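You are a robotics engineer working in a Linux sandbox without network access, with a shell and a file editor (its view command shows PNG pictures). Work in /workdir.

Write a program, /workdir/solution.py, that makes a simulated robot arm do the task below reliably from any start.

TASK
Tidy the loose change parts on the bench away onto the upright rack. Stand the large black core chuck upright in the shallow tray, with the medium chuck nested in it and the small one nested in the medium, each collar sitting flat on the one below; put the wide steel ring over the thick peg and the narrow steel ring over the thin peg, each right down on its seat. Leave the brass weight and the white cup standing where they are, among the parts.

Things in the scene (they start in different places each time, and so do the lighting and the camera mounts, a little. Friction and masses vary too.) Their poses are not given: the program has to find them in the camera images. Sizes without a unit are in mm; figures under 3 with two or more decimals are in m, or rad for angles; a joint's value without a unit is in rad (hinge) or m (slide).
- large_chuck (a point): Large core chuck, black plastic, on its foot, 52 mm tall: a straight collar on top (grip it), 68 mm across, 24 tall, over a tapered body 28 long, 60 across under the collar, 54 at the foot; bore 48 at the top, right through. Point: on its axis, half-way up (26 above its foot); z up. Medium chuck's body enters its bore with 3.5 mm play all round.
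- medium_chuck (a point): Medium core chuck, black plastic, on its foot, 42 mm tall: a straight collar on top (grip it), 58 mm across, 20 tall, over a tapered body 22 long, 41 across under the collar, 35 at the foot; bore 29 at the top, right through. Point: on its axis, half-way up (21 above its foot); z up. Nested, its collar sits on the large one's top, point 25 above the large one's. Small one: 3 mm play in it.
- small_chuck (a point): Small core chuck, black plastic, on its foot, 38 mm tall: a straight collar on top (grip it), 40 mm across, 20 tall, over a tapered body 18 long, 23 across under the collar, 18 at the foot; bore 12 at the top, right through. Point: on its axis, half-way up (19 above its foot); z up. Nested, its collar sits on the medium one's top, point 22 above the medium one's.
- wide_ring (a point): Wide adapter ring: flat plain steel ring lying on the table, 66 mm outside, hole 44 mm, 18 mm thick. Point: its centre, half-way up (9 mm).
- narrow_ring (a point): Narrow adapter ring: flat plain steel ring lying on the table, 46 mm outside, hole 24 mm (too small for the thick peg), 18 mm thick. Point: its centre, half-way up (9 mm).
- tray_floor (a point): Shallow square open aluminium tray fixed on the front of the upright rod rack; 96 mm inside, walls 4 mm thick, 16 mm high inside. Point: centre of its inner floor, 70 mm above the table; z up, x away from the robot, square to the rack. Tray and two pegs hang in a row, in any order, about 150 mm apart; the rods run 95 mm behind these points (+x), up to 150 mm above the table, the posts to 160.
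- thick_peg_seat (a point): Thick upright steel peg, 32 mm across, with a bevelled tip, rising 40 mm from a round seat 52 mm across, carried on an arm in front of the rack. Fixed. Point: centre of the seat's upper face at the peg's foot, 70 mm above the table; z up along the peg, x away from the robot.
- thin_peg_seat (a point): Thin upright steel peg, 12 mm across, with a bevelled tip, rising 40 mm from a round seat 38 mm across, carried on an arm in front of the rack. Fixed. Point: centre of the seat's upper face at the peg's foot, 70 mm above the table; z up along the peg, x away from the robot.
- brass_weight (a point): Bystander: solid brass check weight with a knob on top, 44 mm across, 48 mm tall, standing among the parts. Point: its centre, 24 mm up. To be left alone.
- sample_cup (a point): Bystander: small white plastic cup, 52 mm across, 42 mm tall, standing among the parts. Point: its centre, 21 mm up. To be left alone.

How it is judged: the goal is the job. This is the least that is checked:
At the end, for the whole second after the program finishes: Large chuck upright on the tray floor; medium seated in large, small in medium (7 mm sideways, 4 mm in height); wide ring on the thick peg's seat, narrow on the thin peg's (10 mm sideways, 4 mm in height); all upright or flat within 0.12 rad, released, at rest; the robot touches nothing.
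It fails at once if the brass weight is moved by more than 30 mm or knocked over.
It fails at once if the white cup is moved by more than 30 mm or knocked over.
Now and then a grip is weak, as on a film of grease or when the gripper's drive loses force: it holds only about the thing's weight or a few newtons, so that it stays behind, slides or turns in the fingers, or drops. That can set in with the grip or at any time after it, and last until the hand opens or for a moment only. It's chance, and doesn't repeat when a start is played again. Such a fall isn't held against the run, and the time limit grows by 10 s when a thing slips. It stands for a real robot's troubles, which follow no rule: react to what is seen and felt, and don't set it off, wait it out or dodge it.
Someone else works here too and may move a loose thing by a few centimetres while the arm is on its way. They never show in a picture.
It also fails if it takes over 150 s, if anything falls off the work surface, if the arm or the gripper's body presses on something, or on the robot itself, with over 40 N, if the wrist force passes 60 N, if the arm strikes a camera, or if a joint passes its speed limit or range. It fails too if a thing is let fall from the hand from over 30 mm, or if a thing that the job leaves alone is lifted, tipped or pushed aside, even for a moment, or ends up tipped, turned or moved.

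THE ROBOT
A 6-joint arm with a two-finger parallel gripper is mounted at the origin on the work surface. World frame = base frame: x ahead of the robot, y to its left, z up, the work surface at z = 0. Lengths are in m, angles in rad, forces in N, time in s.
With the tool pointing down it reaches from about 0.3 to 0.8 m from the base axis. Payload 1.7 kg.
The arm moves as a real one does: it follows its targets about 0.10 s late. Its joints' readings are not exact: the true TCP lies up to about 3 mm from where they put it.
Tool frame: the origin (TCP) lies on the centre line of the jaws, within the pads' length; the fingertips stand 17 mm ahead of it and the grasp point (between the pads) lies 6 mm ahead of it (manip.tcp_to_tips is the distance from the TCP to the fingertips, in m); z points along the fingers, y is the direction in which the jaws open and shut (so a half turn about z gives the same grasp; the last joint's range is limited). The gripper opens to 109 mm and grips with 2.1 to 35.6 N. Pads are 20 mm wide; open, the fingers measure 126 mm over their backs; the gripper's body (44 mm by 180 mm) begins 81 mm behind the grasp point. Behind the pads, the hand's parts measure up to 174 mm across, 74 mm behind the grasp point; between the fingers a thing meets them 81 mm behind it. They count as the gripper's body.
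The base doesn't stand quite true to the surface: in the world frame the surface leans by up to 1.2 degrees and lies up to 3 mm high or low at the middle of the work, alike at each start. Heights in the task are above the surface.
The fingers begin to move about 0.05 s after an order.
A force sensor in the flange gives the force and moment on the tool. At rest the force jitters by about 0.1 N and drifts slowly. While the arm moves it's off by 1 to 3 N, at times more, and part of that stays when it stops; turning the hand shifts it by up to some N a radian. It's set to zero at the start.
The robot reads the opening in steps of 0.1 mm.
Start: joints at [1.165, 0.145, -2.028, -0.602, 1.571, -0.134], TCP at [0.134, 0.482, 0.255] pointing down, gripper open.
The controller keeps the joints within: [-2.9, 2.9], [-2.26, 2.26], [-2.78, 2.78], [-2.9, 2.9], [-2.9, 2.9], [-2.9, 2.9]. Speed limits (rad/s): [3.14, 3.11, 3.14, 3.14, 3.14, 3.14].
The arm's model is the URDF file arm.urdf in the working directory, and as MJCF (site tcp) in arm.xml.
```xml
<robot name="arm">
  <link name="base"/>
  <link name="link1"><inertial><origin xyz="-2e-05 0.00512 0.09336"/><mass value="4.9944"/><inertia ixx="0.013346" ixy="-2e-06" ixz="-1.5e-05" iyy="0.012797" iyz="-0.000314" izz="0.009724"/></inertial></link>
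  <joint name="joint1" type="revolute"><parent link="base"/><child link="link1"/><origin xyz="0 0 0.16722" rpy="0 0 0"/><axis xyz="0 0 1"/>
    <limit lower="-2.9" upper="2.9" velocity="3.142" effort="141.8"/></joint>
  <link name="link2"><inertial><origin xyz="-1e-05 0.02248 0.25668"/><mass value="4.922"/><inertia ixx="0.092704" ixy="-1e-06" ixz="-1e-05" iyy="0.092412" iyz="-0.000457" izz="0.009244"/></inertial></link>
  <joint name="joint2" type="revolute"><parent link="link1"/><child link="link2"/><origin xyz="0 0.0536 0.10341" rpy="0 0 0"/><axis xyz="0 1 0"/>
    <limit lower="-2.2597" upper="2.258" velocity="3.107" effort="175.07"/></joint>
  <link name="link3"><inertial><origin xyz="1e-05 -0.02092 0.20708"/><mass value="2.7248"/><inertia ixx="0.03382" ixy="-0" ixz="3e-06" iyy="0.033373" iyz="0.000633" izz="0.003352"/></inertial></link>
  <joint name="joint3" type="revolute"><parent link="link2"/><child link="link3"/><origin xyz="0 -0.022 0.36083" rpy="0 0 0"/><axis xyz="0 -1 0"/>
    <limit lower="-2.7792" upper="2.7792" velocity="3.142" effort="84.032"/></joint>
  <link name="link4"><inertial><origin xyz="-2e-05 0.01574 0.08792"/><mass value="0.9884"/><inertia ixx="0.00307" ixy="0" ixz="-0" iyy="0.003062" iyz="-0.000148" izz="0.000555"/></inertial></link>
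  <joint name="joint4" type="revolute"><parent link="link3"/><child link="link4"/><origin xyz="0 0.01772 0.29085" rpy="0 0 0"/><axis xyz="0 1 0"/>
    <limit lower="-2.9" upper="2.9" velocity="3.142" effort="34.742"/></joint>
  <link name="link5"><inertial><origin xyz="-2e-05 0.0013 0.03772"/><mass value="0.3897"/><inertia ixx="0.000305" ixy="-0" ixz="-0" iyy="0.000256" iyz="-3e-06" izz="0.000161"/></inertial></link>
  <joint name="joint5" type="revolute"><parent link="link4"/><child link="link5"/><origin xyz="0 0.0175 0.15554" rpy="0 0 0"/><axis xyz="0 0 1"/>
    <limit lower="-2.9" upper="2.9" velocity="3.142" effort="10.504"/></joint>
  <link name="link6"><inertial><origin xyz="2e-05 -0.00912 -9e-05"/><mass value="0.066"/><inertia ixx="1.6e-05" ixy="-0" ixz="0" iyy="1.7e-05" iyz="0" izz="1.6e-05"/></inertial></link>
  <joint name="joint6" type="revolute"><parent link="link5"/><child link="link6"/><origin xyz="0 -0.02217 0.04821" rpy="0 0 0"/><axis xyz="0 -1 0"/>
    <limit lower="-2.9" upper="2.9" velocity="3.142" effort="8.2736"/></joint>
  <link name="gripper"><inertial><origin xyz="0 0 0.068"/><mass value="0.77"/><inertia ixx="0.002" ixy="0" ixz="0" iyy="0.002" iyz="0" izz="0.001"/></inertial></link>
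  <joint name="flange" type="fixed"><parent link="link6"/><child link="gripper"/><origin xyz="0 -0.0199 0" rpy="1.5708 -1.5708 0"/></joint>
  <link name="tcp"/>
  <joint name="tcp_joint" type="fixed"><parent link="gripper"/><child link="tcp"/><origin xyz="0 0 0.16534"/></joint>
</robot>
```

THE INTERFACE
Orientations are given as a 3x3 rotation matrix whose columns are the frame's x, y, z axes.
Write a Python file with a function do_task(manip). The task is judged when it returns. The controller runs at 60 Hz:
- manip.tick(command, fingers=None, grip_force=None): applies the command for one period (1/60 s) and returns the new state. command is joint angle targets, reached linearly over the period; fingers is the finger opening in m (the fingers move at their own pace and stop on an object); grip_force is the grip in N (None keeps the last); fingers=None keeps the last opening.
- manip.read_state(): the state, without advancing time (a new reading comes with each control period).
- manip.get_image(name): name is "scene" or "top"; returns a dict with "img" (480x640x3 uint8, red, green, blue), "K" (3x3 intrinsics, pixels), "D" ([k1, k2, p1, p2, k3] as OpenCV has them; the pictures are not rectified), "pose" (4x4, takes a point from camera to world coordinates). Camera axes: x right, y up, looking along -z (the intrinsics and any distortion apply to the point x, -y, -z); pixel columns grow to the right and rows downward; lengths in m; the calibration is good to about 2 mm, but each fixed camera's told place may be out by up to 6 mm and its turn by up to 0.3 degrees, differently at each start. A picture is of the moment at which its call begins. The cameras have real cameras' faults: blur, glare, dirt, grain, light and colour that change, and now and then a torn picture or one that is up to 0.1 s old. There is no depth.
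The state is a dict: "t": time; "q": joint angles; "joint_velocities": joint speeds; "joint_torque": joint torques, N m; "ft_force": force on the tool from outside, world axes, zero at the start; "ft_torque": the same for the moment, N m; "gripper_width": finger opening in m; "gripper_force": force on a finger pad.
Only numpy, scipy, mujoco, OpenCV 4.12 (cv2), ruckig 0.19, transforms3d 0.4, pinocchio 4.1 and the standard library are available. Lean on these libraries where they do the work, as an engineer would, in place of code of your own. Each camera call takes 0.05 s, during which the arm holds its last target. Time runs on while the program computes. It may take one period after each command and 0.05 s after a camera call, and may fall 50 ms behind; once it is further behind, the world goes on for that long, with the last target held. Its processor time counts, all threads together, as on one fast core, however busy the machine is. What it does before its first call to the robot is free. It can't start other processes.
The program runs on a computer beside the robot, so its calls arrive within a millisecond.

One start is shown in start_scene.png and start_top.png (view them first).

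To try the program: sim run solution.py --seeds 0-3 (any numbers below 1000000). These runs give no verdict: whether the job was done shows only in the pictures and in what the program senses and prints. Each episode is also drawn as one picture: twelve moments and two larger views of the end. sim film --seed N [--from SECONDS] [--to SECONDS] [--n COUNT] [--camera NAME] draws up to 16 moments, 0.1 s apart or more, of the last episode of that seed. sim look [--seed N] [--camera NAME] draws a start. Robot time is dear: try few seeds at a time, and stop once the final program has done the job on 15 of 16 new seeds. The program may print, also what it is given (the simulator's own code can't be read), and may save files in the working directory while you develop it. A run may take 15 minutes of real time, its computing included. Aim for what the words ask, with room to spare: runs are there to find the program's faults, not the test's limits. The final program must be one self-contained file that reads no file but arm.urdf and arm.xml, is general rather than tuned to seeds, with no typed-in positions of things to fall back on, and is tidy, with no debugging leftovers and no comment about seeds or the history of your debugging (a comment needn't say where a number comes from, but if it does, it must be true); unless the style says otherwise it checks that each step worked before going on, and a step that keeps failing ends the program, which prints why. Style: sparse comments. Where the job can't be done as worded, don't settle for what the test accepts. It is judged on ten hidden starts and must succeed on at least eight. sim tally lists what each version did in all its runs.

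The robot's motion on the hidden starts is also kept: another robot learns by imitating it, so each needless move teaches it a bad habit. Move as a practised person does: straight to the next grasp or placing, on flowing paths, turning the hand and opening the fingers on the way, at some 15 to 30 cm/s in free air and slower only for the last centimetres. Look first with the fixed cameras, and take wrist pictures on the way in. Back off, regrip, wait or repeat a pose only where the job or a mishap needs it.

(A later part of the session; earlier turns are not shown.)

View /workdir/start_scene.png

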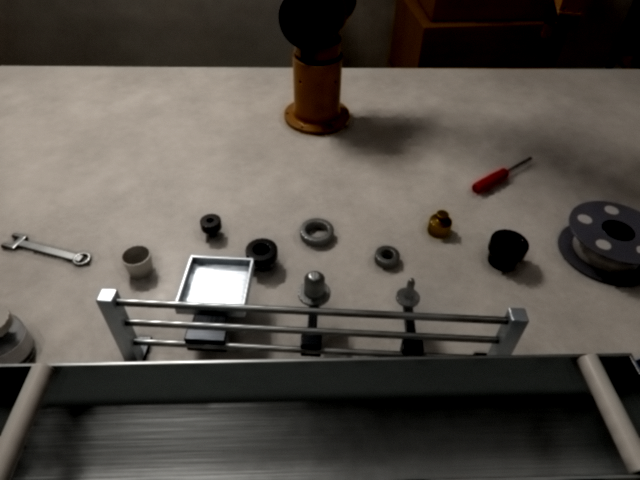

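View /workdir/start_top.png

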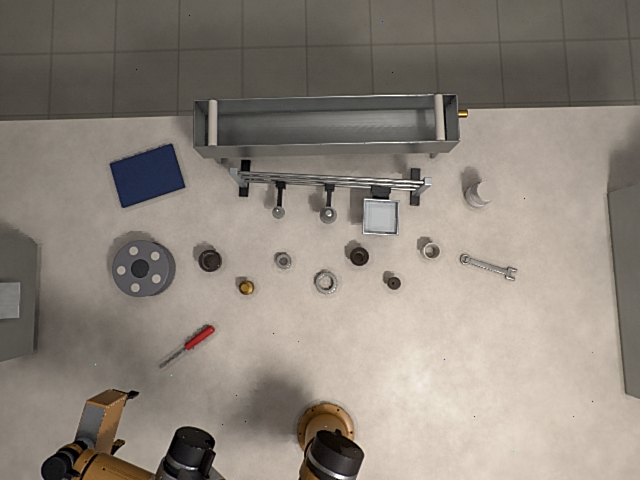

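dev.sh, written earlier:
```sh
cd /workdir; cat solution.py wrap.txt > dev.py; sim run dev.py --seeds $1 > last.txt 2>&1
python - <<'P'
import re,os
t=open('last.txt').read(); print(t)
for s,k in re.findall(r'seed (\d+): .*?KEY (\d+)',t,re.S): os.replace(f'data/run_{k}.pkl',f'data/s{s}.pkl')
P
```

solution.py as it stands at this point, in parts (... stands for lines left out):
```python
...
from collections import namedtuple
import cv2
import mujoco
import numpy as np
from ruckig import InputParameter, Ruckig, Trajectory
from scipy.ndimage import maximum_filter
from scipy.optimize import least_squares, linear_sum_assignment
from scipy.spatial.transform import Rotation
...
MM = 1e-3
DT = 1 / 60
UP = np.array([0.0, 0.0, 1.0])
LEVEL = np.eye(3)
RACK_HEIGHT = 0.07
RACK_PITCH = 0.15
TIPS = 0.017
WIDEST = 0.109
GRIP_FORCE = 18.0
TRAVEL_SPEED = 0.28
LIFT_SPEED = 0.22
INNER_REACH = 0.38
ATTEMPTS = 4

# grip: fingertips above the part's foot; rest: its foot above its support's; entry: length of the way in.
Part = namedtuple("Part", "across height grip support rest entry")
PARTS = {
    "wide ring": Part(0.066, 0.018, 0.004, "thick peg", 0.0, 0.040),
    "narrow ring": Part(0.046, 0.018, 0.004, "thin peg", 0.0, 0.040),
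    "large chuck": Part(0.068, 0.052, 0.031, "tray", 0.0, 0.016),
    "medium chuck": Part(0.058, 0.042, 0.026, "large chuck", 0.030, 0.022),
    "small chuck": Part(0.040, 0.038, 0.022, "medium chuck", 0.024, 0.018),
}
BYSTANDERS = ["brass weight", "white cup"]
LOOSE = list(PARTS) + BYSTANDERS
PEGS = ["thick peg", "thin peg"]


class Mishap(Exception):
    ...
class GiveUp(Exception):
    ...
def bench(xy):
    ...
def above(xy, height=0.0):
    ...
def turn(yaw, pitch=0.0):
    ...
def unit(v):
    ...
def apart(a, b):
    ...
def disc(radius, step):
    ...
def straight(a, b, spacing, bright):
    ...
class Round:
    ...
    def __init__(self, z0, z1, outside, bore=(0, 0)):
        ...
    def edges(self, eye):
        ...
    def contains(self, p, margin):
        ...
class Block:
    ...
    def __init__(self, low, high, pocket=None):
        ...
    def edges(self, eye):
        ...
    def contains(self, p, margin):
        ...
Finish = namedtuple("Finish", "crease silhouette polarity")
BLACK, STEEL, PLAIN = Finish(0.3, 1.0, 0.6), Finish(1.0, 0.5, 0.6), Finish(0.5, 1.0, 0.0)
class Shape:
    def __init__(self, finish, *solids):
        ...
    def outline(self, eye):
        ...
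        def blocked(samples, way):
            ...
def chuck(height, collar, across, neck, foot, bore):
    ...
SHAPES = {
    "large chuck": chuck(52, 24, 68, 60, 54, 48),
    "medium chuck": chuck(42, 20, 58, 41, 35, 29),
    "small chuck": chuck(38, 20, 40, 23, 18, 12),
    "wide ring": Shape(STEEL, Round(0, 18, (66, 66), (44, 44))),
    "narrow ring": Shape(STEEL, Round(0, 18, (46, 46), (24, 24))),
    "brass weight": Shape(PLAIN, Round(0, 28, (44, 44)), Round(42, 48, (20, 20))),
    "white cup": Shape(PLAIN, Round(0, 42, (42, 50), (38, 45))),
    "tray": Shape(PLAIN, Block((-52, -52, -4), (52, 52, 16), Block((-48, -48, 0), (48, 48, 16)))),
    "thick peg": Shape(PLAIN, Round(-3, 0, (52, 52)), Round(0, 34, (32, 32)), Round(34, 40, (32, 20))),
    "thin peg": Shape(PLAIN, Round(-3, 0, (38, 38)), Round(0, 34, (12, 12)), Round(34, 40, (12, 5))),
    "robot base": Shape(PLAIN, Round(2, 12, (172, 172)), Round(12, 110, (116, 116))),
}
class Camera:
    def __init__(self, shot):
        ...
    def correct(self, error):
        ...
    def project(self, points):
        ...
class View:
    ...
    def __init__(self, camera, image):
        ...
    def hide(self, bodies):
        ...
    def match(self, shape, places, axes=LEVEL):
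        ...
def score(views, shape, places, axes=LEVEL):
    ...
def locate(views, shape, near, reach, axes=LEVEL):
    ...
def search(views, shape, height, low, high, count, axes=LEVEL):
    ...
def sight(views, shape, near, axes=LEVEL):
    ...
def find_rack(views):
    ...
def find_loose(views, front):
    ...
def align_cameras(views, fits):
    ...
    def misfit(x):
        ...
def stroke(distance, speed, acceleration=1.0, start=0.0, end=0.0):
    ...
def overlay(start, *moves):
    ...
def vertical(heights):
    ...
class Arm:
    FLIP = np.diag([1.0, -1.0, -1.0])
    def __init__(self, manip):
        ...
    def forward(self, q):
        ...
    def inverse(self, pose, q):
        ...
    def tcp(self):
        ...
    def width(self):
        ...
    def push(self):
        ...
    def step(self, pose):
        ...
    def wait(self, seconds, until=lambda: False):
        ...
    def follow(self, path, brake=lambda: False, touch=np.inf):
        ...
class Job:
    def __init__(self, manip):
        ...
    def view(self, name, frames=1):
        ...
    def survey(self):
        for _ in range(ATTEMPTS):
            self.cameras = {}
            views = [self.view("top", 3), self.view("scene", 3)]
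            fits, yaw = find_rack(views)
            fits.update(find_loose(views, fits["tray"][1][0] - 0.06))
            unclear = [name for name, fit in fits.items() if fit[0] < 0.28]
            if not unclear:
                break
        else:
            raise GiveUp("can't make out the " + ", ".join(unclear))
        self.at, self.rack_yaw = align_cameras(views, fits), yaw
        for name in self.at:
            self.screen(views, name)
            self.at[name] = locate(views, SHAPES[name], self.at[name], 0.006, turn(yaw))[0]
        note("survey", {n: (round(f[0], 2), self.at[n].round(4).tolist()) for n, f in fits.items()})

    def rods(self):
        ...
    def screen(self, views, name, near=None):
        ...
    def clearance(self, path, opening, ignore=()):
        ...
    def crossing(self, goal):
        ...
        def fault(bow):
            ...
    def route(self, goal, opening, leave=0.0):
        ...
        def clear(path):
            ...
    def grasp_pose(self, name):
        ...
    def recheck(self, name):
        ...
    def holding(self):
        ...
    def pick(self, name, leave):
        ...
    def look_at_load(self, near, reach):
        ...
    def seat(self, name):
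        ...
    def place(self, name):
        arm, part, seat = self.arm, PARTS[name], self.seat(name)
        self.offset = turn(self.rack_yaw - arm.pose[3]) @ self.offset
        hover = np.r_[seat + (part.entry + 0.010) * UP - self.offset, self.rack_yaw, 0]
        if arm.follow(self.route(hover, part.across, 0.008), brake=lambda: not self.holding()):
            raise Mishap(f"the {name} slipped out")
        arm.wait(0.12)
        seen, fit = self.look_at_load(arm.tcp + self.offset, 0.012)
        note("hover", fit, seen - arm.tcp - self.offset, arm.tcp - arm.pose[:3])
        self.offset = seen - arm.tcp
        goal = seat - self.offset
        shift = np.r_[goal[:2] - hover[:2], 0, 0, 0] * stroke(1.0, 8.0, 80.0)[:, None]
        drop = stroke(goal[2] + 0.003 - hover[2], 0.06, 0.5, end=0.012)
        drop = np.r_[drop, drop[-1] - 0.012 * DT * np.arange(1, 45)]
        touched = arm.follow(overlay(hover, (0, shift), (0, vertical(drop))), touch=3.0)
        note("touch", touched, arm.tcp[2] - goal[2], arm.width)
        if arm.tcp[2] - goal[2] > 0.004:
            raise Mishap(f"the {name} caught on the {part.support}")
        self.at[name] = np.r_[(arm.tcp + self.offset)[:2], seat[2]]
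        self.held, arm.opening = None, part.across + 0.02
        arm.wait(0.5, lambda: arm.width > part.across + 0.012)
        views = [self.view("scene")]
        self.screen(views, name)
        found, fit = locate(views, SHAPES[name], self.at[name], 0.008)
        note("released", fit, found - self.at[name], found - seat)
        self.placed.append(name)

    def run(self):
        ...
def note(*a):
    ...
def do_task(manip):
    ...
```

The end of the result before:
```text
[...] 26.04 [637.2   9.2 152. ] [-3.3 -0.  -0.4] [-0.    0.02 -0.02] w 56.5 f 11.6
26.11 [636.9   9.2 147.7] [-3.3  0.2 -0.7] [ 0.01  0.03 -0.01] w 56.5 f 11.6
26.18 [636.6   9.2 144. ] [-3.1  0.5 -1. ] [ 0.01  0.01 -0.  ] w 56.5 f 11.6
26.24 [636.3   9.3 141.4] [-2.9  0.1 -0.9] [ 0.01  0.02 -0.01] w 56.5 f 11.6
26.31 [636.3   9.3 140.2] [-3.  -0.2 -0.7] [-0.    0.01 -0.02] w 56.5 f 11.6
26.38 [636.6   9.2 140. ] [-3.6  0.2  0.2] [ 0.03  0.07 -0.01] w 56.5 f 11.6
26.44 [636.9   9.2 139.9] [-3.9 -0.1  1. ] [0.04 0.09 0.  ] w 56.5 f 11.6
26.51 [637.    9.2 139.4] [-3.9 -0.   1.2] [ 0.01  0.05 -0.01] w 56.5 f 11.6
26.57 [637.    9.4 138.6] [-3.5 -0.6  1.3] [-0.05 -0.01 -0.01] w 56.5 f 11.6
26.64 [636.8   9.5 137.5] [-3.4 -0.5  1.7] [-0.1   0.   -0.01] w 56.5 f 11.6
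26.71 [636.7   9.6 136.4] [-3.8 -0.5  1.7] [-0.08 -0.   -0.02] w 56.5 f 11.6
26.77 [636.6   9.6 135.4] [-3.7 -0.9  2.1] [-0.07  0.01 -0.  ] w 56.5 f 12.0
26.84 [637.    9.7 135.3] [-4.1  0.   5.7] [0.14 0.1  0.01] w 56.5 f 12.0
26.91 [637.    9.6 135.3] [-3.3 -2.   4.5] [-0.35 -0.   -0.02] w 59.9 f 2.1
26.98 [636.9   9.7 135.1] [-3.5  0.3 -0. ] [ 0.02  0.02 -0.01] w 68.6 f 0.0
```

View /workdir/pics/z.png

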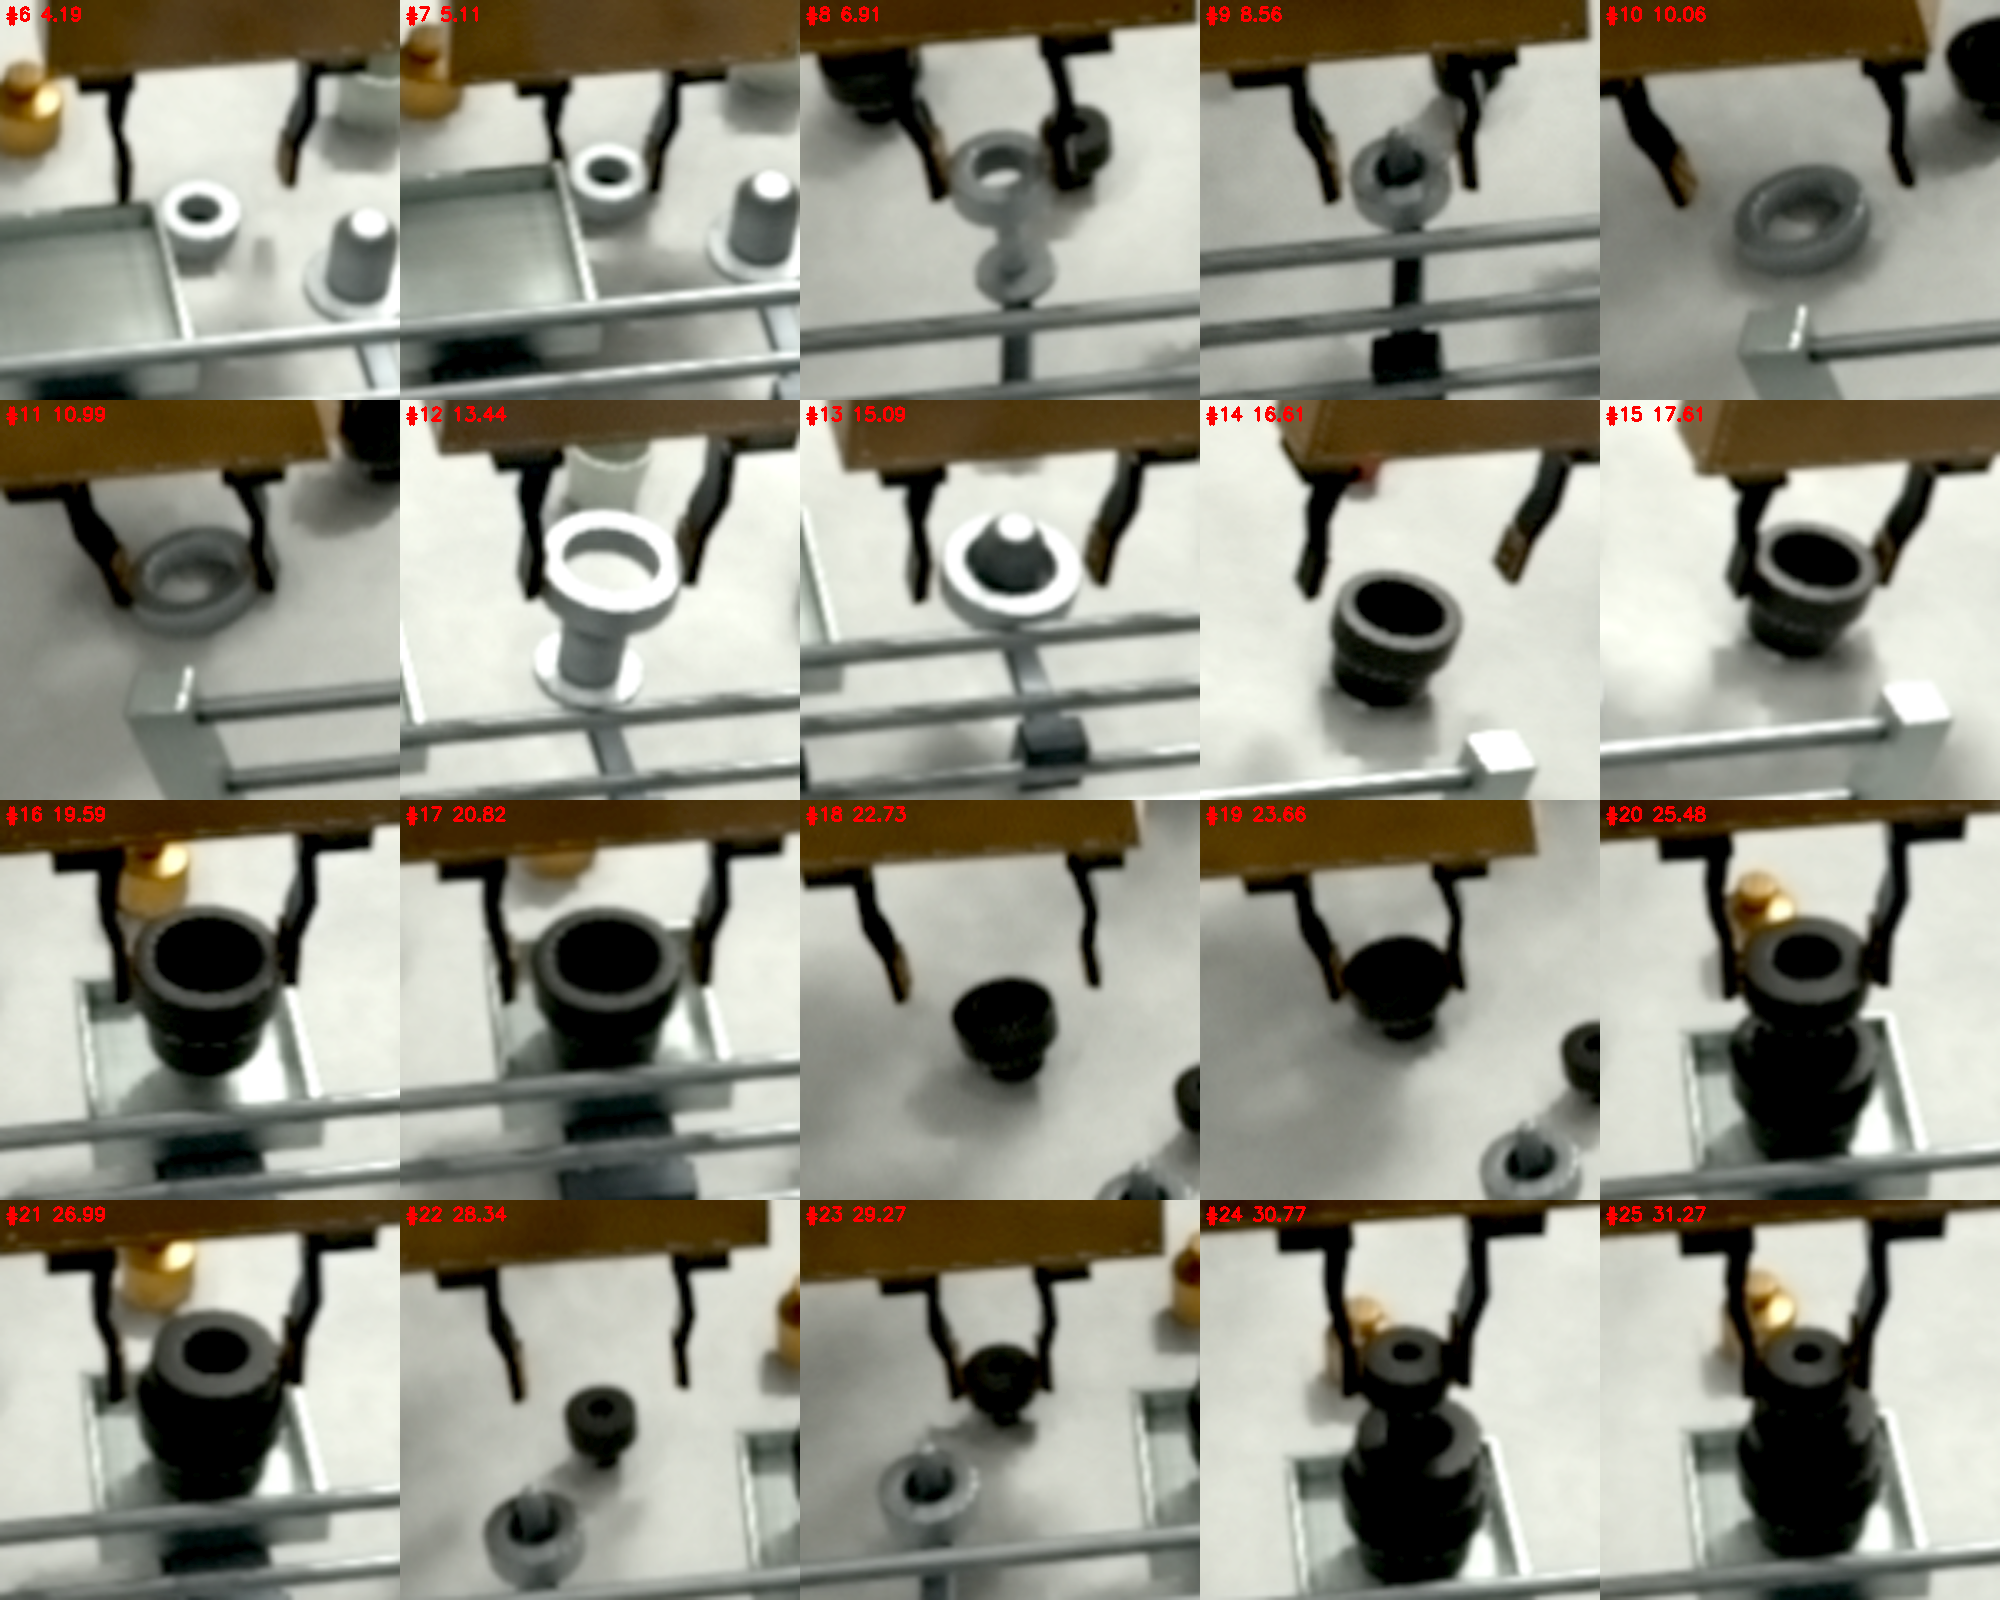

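```bash
cd /workdir; python - <<'E'
s=open('solution.py').read()
s=s.replace("np.arange(1, 45)]","np.arange(1, 24)]")
s=s.replace("""found - seat)
""","""found - seat)
        if fit > 0.25:
            self.at[name] = found
""")
s=s.replace("""        note("survey", {n: (round(f[0], 2), self.at[n].round(4).tolist()) for n, f in fits.items()})""","""        row = self.at["thick peg"] - self.at["thin peg"]
        self.rack_yaw = -np.arctan(row[0] / row[1])
        note("survey", np.round([f[0] for f in fits.values()], 2).tolist())""")
s=s.replace("0.052, 0.031","0.052, 0.032").replace("0.042, 0.026","0.042, 0.027").replace("0.038, 0.022","0.038, 0.023")
open('solution.py','w').write(s)
E
bash dev.sh 2-9 | grep -v -e drawn -e KEY
```

```text
seed 2: ran (33.35 s, 1.32 s of it while the program computed)
  peaks (forces smoothed over 0.04 s; joint_speed as a share of its limit): {'wrist_N': 4.0, 'joint_speed': 0.38}; upsets: ['chuck_large was moved 19 mm at 3.4 s']
  printed:
    0.00 #5 survey [0.55, 0.59, 0.56, 0.51, 0.46, 0.53, 0.64, 0.71, 0.64, 0.53]
    4.63 #6 recheck narrow ring 0.4982 [ 0.8  0.  -0. ]
    5.55 #6 gripped narrow ring 0.046 [  0.6  -0.1 -19.7]
    5.55 #7 after grip 0.3189 [  2.2   2.3 -19.7]
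    6.90 #8 hover 0.2258 [-3.2  1.6  0. ] [-1.1 -1.2 -0.5]
    8.35 #8 touch True -0.0001 0.046
    8.52 #9 released 0.3034 [ 1.2 -1.6 -0. ] [ 1.6 -1.  -0. ]
    10.58 #10 recheck wide ring 0.5774 [0.4 0.4 0. ]
    11.50 #10 gripped wide ring 0.0653 [  0.6   0.1 -19.8]
    11.50 #11 after grip 0.5167 [  1.    4.5 -19.8]
    13.05 #12 hover 0.4687 [-2.4 -1.2  0. ] [-1.4  0.3 -1.4]
    14.48 #12 touch True 0.0002 0.0652
    14.67 #13 released 0.4389 [ 0.4 -0.4 -0. ] [ 0.8 -0.5 -0. ]
    16.37 #14 recheck wide large chuck 0.247 0.6253 [16.4 -9.2 -0.2]
    17.02 #15 recheck large chuck 0.6211 [0. 0. 0.]
    18.00 #15 gripped large chuck 0.0687 [  0.2   0.  -47.9]
    18.00 #16 after grip 0.4956 [  0.2   2.8 -47.9]
    19.50 #17 hover 0.3588 [-0.8  1.6  0. ] [-0.8 -1.8  0.5]
    20.53 #17 touch False -0.0001 0.0687
    20.70 #18 released 0.3449 [ 1.6 -0.4 -0. ] [ 1.6  0.4 -0. ]
    22.30 #19 recheck medium chuck 0.6789 [0. 0. 0.]
    23.23 #19 gripped medium chuck 0.057 [  1.1   0.4 -42.4]
    23.23 #20 after grip 0.4788 [  0.7   1.2 -42.4]
    24.75 #21 hover 0.3296 [-0.4 -0.8 -0. ] [-1.4  1.5  0.6]
    25.90 #21 touch True -0.0001 0.0569
    26.08 #22 released 0.4192 [1.2 1.2 0. ] [1.6 1.1 0. ]
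    27.57 #23 recheck small chuck 0.6497 [-0.8  0.4  0. ]
    28.50 #23 gripped small chuck 0.0389 [  1.2   0.6 -38.2]
    28.50 #24 after grip 0.4745 [  0.4   0.2 -38.2]
    30.00 #25 hover 0.2842 [ 0.8 -0.8 -0. ] [-1.8  1.1 -1.2]
    31.08 #25 touch True 0.0 0.0388
    31.27 #26 released 0.4023 [0.8 1.6 0. ] [1.3 1.5 0. ]
seed 3: ran (34.19 s, 0.89 s of it while the program computed)
  peaks (forces smoothed over 0.04 s; joint_speed as a share of its limit): {'wrist_N': 4.0, 'joint_speed': 0.46}; upsets: ['chuck_large was moved 25 mm at 2.1 s']
  printed:
    0.00 #5 survey [0.57, 0.6, 0.56, 0.53, 0.5, 0.52, 0.61, 0.75, 0.7, 0.58]
    3.27 #6 recheck narrow ring 0.4717 [ 1.2 -1.2 -0. ]
    4.19 #6 gripped narrow ring 0.0461 [  0.7   0.1 -19.7]
    4.19 #7 after grip 0.3855 [  2.3   0.9 -19.7]
    5.81 #8 hover 0.4303 [-3.2  2.8  0. ] [-0.4 -0.3  1.1]
    7.26 #8 touch True 0.0 0.046
    7.42 #9 released 0.5716 [ 0.8 -0.8 -0. ] [ 1.2 -0.7 -0. ]
    8.69 #10 recheck wide ring 0.5244 [ 0.4 -0.4 -0. ]
    9.62 #10 gripped wide ring 0.0644 [  0.8   0.2 -19.6]
    9.62 #11 after grip 0.4001 [  1.6   1.4 -19.6]
    11.43 #12 hover 0.3699 [-1.6  2.   0. ] [-1.   0.6 -0. ]
    12.86 #12 touch False -0.0001 0.0644
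    13.04 #13 released 0.3768 [ 1.6 -1.2 -0. ] [ 1.8 -1.3 -0. ]
    15.64 #14 recheck wide large chuck 0.1593 0.5793 [-12.8  22.    0.3]
    16.29 #15 recheck large chuck 0.5844 [-0.4  0.   0. ]
    17.27 #15 gripped large chuck 0.0684 [  0.2  -0.  -48. ]
    17.27 #16 after grip 0.4265 [ -0.2   1.2 -48. ]
    19.43 #17 hover 0.3823 [1.2 2.4 0. ] [-2.3  0.3 -2. ]
    20.46 #17 touch True 0.0002 0.0684
    20.62 #18 released 0.4337 [ 1.2 -2.4 -0. ] [ 1.6 -2.4 -0. ]
    22.24 #19 recheck medium chuck 0.6641 [0.  0.4 0. ]
    23.18 #19 gripped medium chuck 0.0575 [  1.2  -0.1 -43.1]
    23.18 #20 after grip 0.5283 [  1.2   1.1 -43.1]
    24.71 #21 hover 0.3798 [0.  2.4 0. ] [-0.5 -1.1  1. ]
    25.84 #21 touch False -0.0002 0.0574
    26.02 #22 released 0.4026 [ 1.2 -1.6 -0. ] [ 1.4 -1.6 -0. ]
    27.99 #23 recheck small chuck 0.7391 [-0.4  0.4  0. ]
    28.93 #23 gripped small chuck 0.0397 [  0.3  -0.2 -38.9]
    28.93 #24 after grip 0.5072 [ -0.1   1.8 -38.9]
    30.84 #25 hover 0.3763 [-0.4  1.2  0. ] [-0.2 -0.1  0.1]
    31.93 #25 touch True 0.0002 0.0393
    32.11 #26 released 0.3621 [0.  0.4 0. ] [0.5 0.4 0. ]
seed 4: ran (32.21 s, 0.84 s of it while the program computed)
  peaks (forces smoothed over 0.04 s; joint_speed as a share of its limit): {'wrist_N': 4.56, 'joint_speed': 0.44}
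  printed:
    0.00 #5 survey [0.51, 0.56, 0.6, 0.45, 0.63, 0.59, 0.65, 0.76, 0.58, 0.41]
    3.26 #6 recheck wide ring 0.4635 [ 2.8 -0.4 -0. ]
    4.17 #6 gripped wide ring 0.0657 [  0.7   0.  -19.7]
    4.17 #7 after grip 0.334 [  3.5   0.  -19.7]
    5.71 #8 hover 0.3357 [-2.8  2.   0. ] [-0.9 -0.3  0.4]
    7.16 #8 touch True 0.0 0.0657
    7.34 #9 released 0.3443 [ 0.8 -0.4 -0. ] [ 1.3 -0.4 -0. ]
    9.76 #10 recheck narrow ring 0.6846 [ 1.6  0.4 -0. ]
    10.68 #10 gripped narrow ring 0.046 [  0.6   0.1 -19.8]
    10.68 #11 after grip 0.5986 [  1.8   2.1 -19.8]
    12.57 #12 hover 0.555 [-2.4 -0.4  0. ] [-1.   0.1 -1. ]
    14.01 #12 touch True 0.0002 0.046
    14.18 #13 released 0.5771 [ 0.8  0.  -0. ] [ 1.2 -0.  -0. ]
    15.49 #14 recheck large chuck 0.7025 [-0.4  0.4  0. ]
    16.48 #14 gripped large chuck 0.0686 [  1.1  -0.3 -47.5]
    16.48 #15 after grip 0.4641 [  1.5   2.9 -47.5]
    18.31 #16 hover 0.4342 [-0.8 -1.2 -0. ] [-1.   0.3  0.3]
    19.34 #16 touch False -0.0 0.0686
    19.51 #17 released 0.5655 [ 1.6 -0.4 -0. ] [ 1.8 -0.6 -0. ]
    20.74 #18 recheck medium chuck 0.7443 [ 1.2  0.  -0. ]
    21.68 #18 gripped medium chuck 0.0582 [  1.1  -0.6 -42.3]
    21.68 #19 after grip 0.4681 [  2.3   1.4 -42.3]
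    23.12 #20 hover 0.2959 [0.  0.4 0. ] [-0.6  1.4  0.8]
    24.26 #20 touch False -0.0001 0.058
    24.43 #21 released 0.3607 [ 0.4 -0.4 -0. ] [ 0.6 -0.4 -0. ]
    26.21 #22 recheck small chuck 0.7655 [0. 0. 0.]
    27.14 #22 gripped small chuck 0.0397 [  1.   -0.2 -39.3]
    27.14 #23 after grip 0.4196 [  0.6  -2.2 -39.3]
    28.88 #24 hover 0.2688 [0.8 4.  0. ] [0.1 1.8 1.1]
    29.94 #24 touch False -0.0002 0.0397
    30.12 #25 released 0.4092 [ 0.8  0.  -0. ] [ 0.9 -0.3 -0. ]
seed 5: ran (34.38 s, 0.82 s of it while the program computed)
  peaks (forces smoothed over 0.04 s; joint_speed as a share of its limit): {'wrist_N': 3.95, 'joint_speed': 0.46}
  printed:
    0.00 #5 survey [0.59, 0.5, 0.67, 0.57, 0.49, 0.57, 0.61, 0.68, 0.58, 0.62]
    3.27 #6 recheck wide wide ring 0.4179 0.4179 [ 1.2 -1.6 -0. ]
    3.27 #6 recheck wide ring 0.4179 [ 1.2 -1.6 -0. ]
    4.21 #6 gripped wide ring 0.0644 [  0.4   0.1 -19.7]
    4.21 #7 after grip 0.28 [ 10.   -0.7 -19.8]
    6.69 #8 hover 0.2691 [0.8 2.  0. ] [-1.2  0.6 -1.2]
    8.14 #8 touch True 0.0001 0.0644
    8.32 #9 released 0.2273 [ 0.8 -0.4 -0. ] [ 1.3 -0.6 -0. ]
    9.81 #10 recheck wide narrow ring 0.3963 0.3963 [ 1.2 -0.4 -0. ]
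    9.81 #10 recheck narrow ring 0.3963 [ 1.2 -0.4 -0. ]
    10.72 #10 gripped narrow ring 0.0455 [  0.7  -0.4 -19.6]
    10.72 #11 after grip 0.2845 [  4.7  -0.4 -19.7]
    13.01 #12 hover 0.3323 [-1.6  2.8  0. ] [-0.5  0.2  1.2]
    14.46 #12 touch True -0.0 0.0455
    14.64 #13 released 0.4179 [ 0.8 -0.4 -0. ] [ 1.2 -0.3 -0. ]
    17.14 #14 recheck large chuck 0.5955 [ 0.4 -0.4 -0. ]
    18.12 #14 gripped large chuck 0.0687 [  0.5   0.2 -48. ]
    18.12 #15 after grip 0.4415 [  0.1   1.  -48. ]
    20.06 #16 hover 0.3212 [0.  1.6 0. ] [ 0.1 -0.2 -0.1]
    21.11 #16 touch True 0.0001 0.0687
    21.27 #17 released 0.3061 [ 0.8 -1.6 -0. ] [ 1.3 -1.6 -0. ]
    23.07 #18 recheck medium chuck 0.6372 [-0.4  0.4  0. ]
    24.01 #18 gripped medium chuck 0.0568 [  1.3   0.4 -42.4]
    24.01 #19 after grip 0.4277 [  1.3   0.8 -42.4]
    25.79 #20 hover 0.1825 [ 2.   1.6 -0. ] [0.9 1.5 1.4]
    26.94 #20 touch True -0.0 0.0568
    27.12 #21 released 0.2611 [-0.8 -0.8 -0. ] [-0.4 -0.9 -0. ]
    28.61 #22 recheck small chuck 0.6755 [0. 0. 0.]
    29.54 #22 gripped small chuck 0.0388 [  1.1  -0.2 -39.2]
    29.54 #23 after grip 0.3989 [  1.9   0.6 -39.2]
    31.04 #24 hover 0.2987 [-0.   1.2  0. ] [-0.7 -1.2  0.6]
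    32.11 #24 touch False -0.0002 0.0388
    32.29 #25 released 0.3188 [ 0.4 -0.4 -0. ] [ 0.6  0.5 -0. ]
seed 6: ran (33.17 s, 1.0 s of it while the program computed)
  peaks (forces smoothed over 0.04 s; joint_speed as a share of its limit): {'wrist_N': 3.83, 'joint_speed': 0.48}
  printed:
    0.00 #5 survey [0.5, 0.52, 0.46, 0.57, 0.58, 0.58, 0.56, 0.74, 0.67, 0.48]
    3.90 #6 recheck narrow ring 0.6504 [ 0.  -0.4 -0. ]
    4.82 #6 gripped narrow ring 0.0453 [  0.4  -0.2 -20.4]
    4.82 #7 after grip 0.592 [  0.    2.2 -20.4]
    6.45 #8 hover 0.5838 [-2.8  2.   0. ] [-0.2 -1.7  0.8]
    7.88 #8 touch False -0.0001 0.0451
    8.07 #9 released 0.5303 [ 0.8  0.  -0. ] [ 1.  0. -0.]
    10.35 #10 recheck wide wide ring 0.3384 0.3158 [16.4  2.8 -0.1]
    10.35 #10 recheck wide ring 0.3384 [ 3.2  1.6 -0. ]
    11.27 #10 gripped wide ring 0.0662 [  0.8  -0.1 -19.7]
    11.27 #11 after grip 0.329 [  4.    2.3 -19.7]
    12.75 #12 hover 0.4989 [-4.   0.8  0. ] [-0.7  0.5  0.6]
    14.20 #12 touch True 0.0 0.0662
    14.37 #13 released 0.3653 [ 1.2  0.  -0. ] [ 1.7 -0.  -0. ]
    16.07 #14 recheck large chuck 0.7453 [0.  0.4 0. ]
    17.05 #14 gripped large chuck 0.068 [  1.2  -0.1 -47.5]
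    17.05 #15 after grip 0.5573 [  1.6   3.1 -47.5]
    18.52 #16 hover 0.483 [-0.8  0.4  0. ] [-1.7  0.6 -0.6]
    19.55 #16 touch False -0.0 0.068
    19.73 #17 released 0.6283 [ 1.6  0.  -0. ] [ 1.9 -0.1 -0. ]
    21.75 #18 recheck medium chuck 0.7045 [0. 0. 0.]
    22.68 #18 gripped medium chuck 0.0574 [  0.5  -0.1 -42.9]
    22.68 #19 after grip 0.5093 [ -0.3   3.1 -42.9]
    24.70 #20 hover 0.3156 [ 1.6  0.  -0. ] [-0.3  0.4 -0.2]
    25.83 #20 touch True 0.0001 0.0574
    26.02 #21 released 0.3845 [0.  1.6 0. ] [0.3 1.6 0. ]
    27.40 #22 recheck small chuck 0.715 [ 0.4  0.  -0. ]
    28.33 #22 gripped small chuck 0.0388 [  1.7  -0.4 -38.1]
    28.33 #23 after grip 0.4235 [  2.1   3.2 -38.1]
    29.83 #24 hover 0.2623 [-2.4  2.   0. ] [-0.9  0.2  0.2]
    30.90 #24 touch False -0.0001 0.0388
    31.08 #25 released 0.466 [ 0.4 -2.4 -0. ] [ 0.7 -2.4 -0. ]
seed 7: ran (32.14 s, 1.21 s of it while the program computed)
  peaks (forces smoothed over 0.04 s; joint_speed as a share of its limit): {'wrist_N': 3.56, 'joint_speed': 0.44}
  printed:
    0.00 #5 survey [0.53, 0.56, 0.44, 0.5, 0.45, 0.56, 0.57, 0.77, 0.61, 0.52]
    4.08 #6 recheck wide ring 0.5975 [-0.4 -0.4 -0. ]
    5.01 #6 gripped wide ring 0.0644 [  0.6  -0.1 -19.7]
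    5.01 #7 after grip 0.4729 [  0.2   1.5 -19.7]
    6.42 #8 hover 0.3114 [ 0.  -0.4 -0. ] [-1.5  0.3 -0.8]
    7.86 #8 touch False -0.0001 0.0644
    8.04 #9 released 0.3431 [0.  0.4 0. ] [0.2 0.  0. ]
    9.22 #10 recheck wide narrow ring 0.4353 0.4353 [0.  0.4 0. ]
    9.22 #10 recheck narrow ring 0.4353 [0.  0.4 0. ]
    10.14 #10 gripped narrow ring 0.0456 [  0.7  -0.3 -19.6]
    10.14 #11 after grip 0.2946 [  1.1   2.5 -19.6]
    11.69 #12 hover 0.4575 [-1.6  1.6  0. ] [-1.3 -1.7 -0.9]
    13.14 #12 touch True -0.0001 0.0456
    13.32 #13 released 0.542 [ 0.4  0.  -0. ] [ 0.8  0.1 -0. ]
    15.44 #14 recheck large chuck 0.6552 [0. 0. 0.]
    16.43 #14 gripped large chuck 0.0682 [  1.3  -0.6 -47.4]
    16.43 #15 after grip 0.5305 [  1.3   0.6 -47.4]
    17.93 #16 hover 0.4524 [ 0.  0. -0.] [-0.5  0.4  0.9]
    18.98 #16 touch True 0.0 0.0681
    19.14 #17 released 0.4581 [ 0.8  0.4 -0. ] [ 1.3  0.4 -0. ]
    20.91 #18 recheck medium chuck 0.6719 [-0.4  0.   0. ]
    21.84 #18 gripped medium chuck 0.0584 [  1.2  -0.2 -43.3]
    21.84 #19 after grip 0.5586 [  1.2   1.8 -43.3]
    23.59 #20 hover 0.3376 [ 0.8 -0.8 -0. ] [0.1 1.8 0.8]
    24.73 #20 touch False -0.0002 0.0584
    24.89 #21 released 0.3289 [0.8 0.8 0. ] [0.9 0.7 0. ]
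    26.36 #22 recheck small chuck 0.7825 [0. 0. 0.]
    27.29 #22 gripped small chuck 0.0396 [  1.2  -1.  -38. ]
    27.29 #23 after grip 0.525 [  1.6   1.8 -38. ]
    28.79 #24 hover 0.3267 [0.  0.4 0. ] [-0.5  0.2 -0.4]
    29.88 #24 touch True 0.0001 0.0396
    30.06 #25 released 0.348 [-0.4 -0.4 -0. ] [ 0.1 -0.2 -0. ]
seed 8: ran (33.3 s, 1.17 s of it while the program computed)
  peaks (forces smoothed over 0.04 s; joint_speed as a share of its limit): {'wrist_N': 4.33, 'joint_speed': 0.48}; upsets: ['chuck_large was moved 16 mm at 15.1 s']
  printed:
    0.00 #5 survey [0.42, 0.48, 0.62, 0.45, 0.52, 0.56, 0.64, 0.58, 0.62, 0.53]
    3.60 #6 recheck wide wide ring 0.4245 0.4254 [ 5.6  0.  -0. ]
    3.60 #6 recheck wide ring 0.4245 [ 6.  0. -0.]
    4.52 #6 gripped wide ring 0.066 [  0.6   0.2 -19.7]
    4.52 #7 after grip 0.3494 [  8.6  -1.  -19.7]
    6.80 #8 hover 0.6693 [-9.6  0.   0.1] [-1.3  0.4 -0.4]
    8.25 #8 touch True -0.0 0.066
    8.43 #9 released 0.4476 [-0.4 -0.4 -0. ] [-0.  -0.6 -0. ]
    10.08 #10 recheck narrow ring 0.6003 [ 0.8  0.4 -0. ]
    11.00 #10 gripped narrow ring 0.0448 [  0.6  -0.2 -20.5]
    11.00 #11 after grip 0.355 [  7.4  -4.6 -20.6]
    12.47 #12 hover 0.4437 [-8.4  4.   0.1] [-0.6 -0.4  0.5]
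    13.90 #12 touch False 0.0 0.0446
    14.08 #13 released 0.5597 [ 1.2  0.  -0. ] [ 1.5 -0.  -0. ]
    15.78 #14 recheck wide large chuck 0.1777 0.6731 [ 8.8 12.8  0. ]
    16.43 #15 recheck large chuck 0.6781 [0.  0.4 0. ]
    17.42 #15 gripped large chuck 0.0684 [  0.4  -0.4 -47.8]
    17.42 #16 after grip 0.5002 [  0.4  -0.  -47.8]
    19.53 #17 hover 0.3758 [0.  0.4 0. ] [ 0.3 -1.1  0. ]
    20.58 #17 touch True -0.0 0.0684
    20.75 #18 released 0.4168 [ 0.8  0.4 -0. ] [ 1.2  0.4 -0. ]
    22.40 #19 recheck medium chuck 0.6433 [ 0.  -0.4 -0. ]
    23.33 #19 gripped medium chuck 0.0579 [  1.    0.4 -42.3]
    23.33 #20 after grip 0.4676 [  0.6  -0.4 -42.3]
    24.97 #21 hover 0.3018 [ 0.8  0.  -0. ] [-0.8  0.1 -0.6]
    26.10 #21 touch True 0.0001 0.0579
    26.28 #22 released 0.3567 [1.6 2.8 0. ] [1.9 2.8 0. ]
    27.53 #23 recheck small chuck 0.668 [0.4 0.4 0. ]
    28.47 #23 gripped small chuck 0.0392 [  1.5   0.2 -38.3]
    28.47 #24 after grip 0.4158 [  2.3   2.6 -38.2]
    29.97 #25 hover 0.266 [-0.8 -3.2 -0. ] [-0.6 -1.5  0.9]
    31.03 #25 touch False -0.0001 0.0389
    31.22 #26 released 0.3749 [0.  0.8 0. ] [0.2 0.9 0. ]
seed 9: ran (34.02 s, 1.23 s of it while the program computed)
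  peaks (forces smoothed over 0.04 s; joint_speed as a share of its limit): {'wrist_N': 3.59, 'joint_speed': 0.48}; upsets: ['chuck_large was moved 22 mm at 3.1 s']
  printed:
    0.00 #5 survey [0.55, 0.65, 0.62, 0.58, 0.56, 0.54, 0.63, 0.7, 0.72, 0.61]
    3.62 #6 recheck wide ring 0.4807 [ 0.8 -0.8 -0. ]
    4.53 #6 gripped wide ring 0.0666 [  0.6   0.1 -19.7]
    4.53 #7 after grip 0.3773 [  2.2   1.3 -19.7]
    6.88 #8 hover 0.3712 [-0.8  1.2  0. ] [-1.   0.2 -0. ]
    8.33 #8 touch True -0.0 0.0666
    8.50 #9 released 0.2687 [ 1.2 -0.4 -0. ] [ 1.6 -0.6 -0. ]
    10.03 #10 recheck narrow ring 0.452 [ 2.8  0.4 -0. ]
    10.95 #10 gripped narrow ring 0.0446 [  0.9  -0.1 -19.6]
    10.95 #11 after grip 0.3421 [  3.7   2.3 -19.6]
    13.12 #12 hover 0.4286 [-7.2  0.8  0.1] [-0.2 -0.   1.8]
    14.57 #12 touch True 0.0 0.0446
    14.75 #13 released 0.5404 [ 0.8 -0.4 -0. ] [ 1.2 -0.3 -0. ]
    16.02 #14 recheck wide large chuck 0.1097 0.629 [-20.  -10.8   0.1]
    16.67 #15 recheck large chuck 0.5843 [-0.4  0.   0. ]
    17.67 #15 gripped large chuck 0.0683 [  1.2   0.3 -47.5]
    17.67 #16 after grip 0.4389 [  2.    1.9 -47.4]
    19.10 #17 hover 0.2986 [ 3.2  1.6 -0. ] [-1.1  1.1  0.2]
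    20.12 #17 touch True 0.0005 0.0661
    20.30 #18 released 0.3572 [ 0.8 -2.4 -0. ] [ 1.3 -2.6 -0. ]
    22.33 #19 recheck medium chuck 0.6589 [0. 0. 0.]
    23.27 #19 gripped medium chuck 0.058 [  0.6  -0.3 -42.9]
    23.27 #20 after grip 0.4335 [ -0.2   1.3 -42.9]
    25.30 #21 hover 0.2349 [ 2.4  1.2 -0. ] [-0.5  0.1 -0.3]
    26.43 #21 touch True 0.0001 0.0579
    26.60 #22 released 0.3087 [ 0.  -0.8 -0. ] [ 0.3 -0.8 -0. ]
    28.20 #23 recheck small chuck 0.7078 [ 0.4  0.  -0. ]
    29.13 #23 gripped small chuck 0.0397 [  0.8  -0.  -39.5]
    29.13 #24 after grip 0.4458 [  2.4   1.2 -39.5]
    30.68 #25 hover 0.3331 [-0.8  1.2  0. ] [-0.5 -1.   0.8]
    31.75 #25 touch False -0.0001 0.0389
    31.93 #26 released 0.3164 [-0.4 -0.4 -0. ] [-0.2 -0.4 -0. ]
8 run
```

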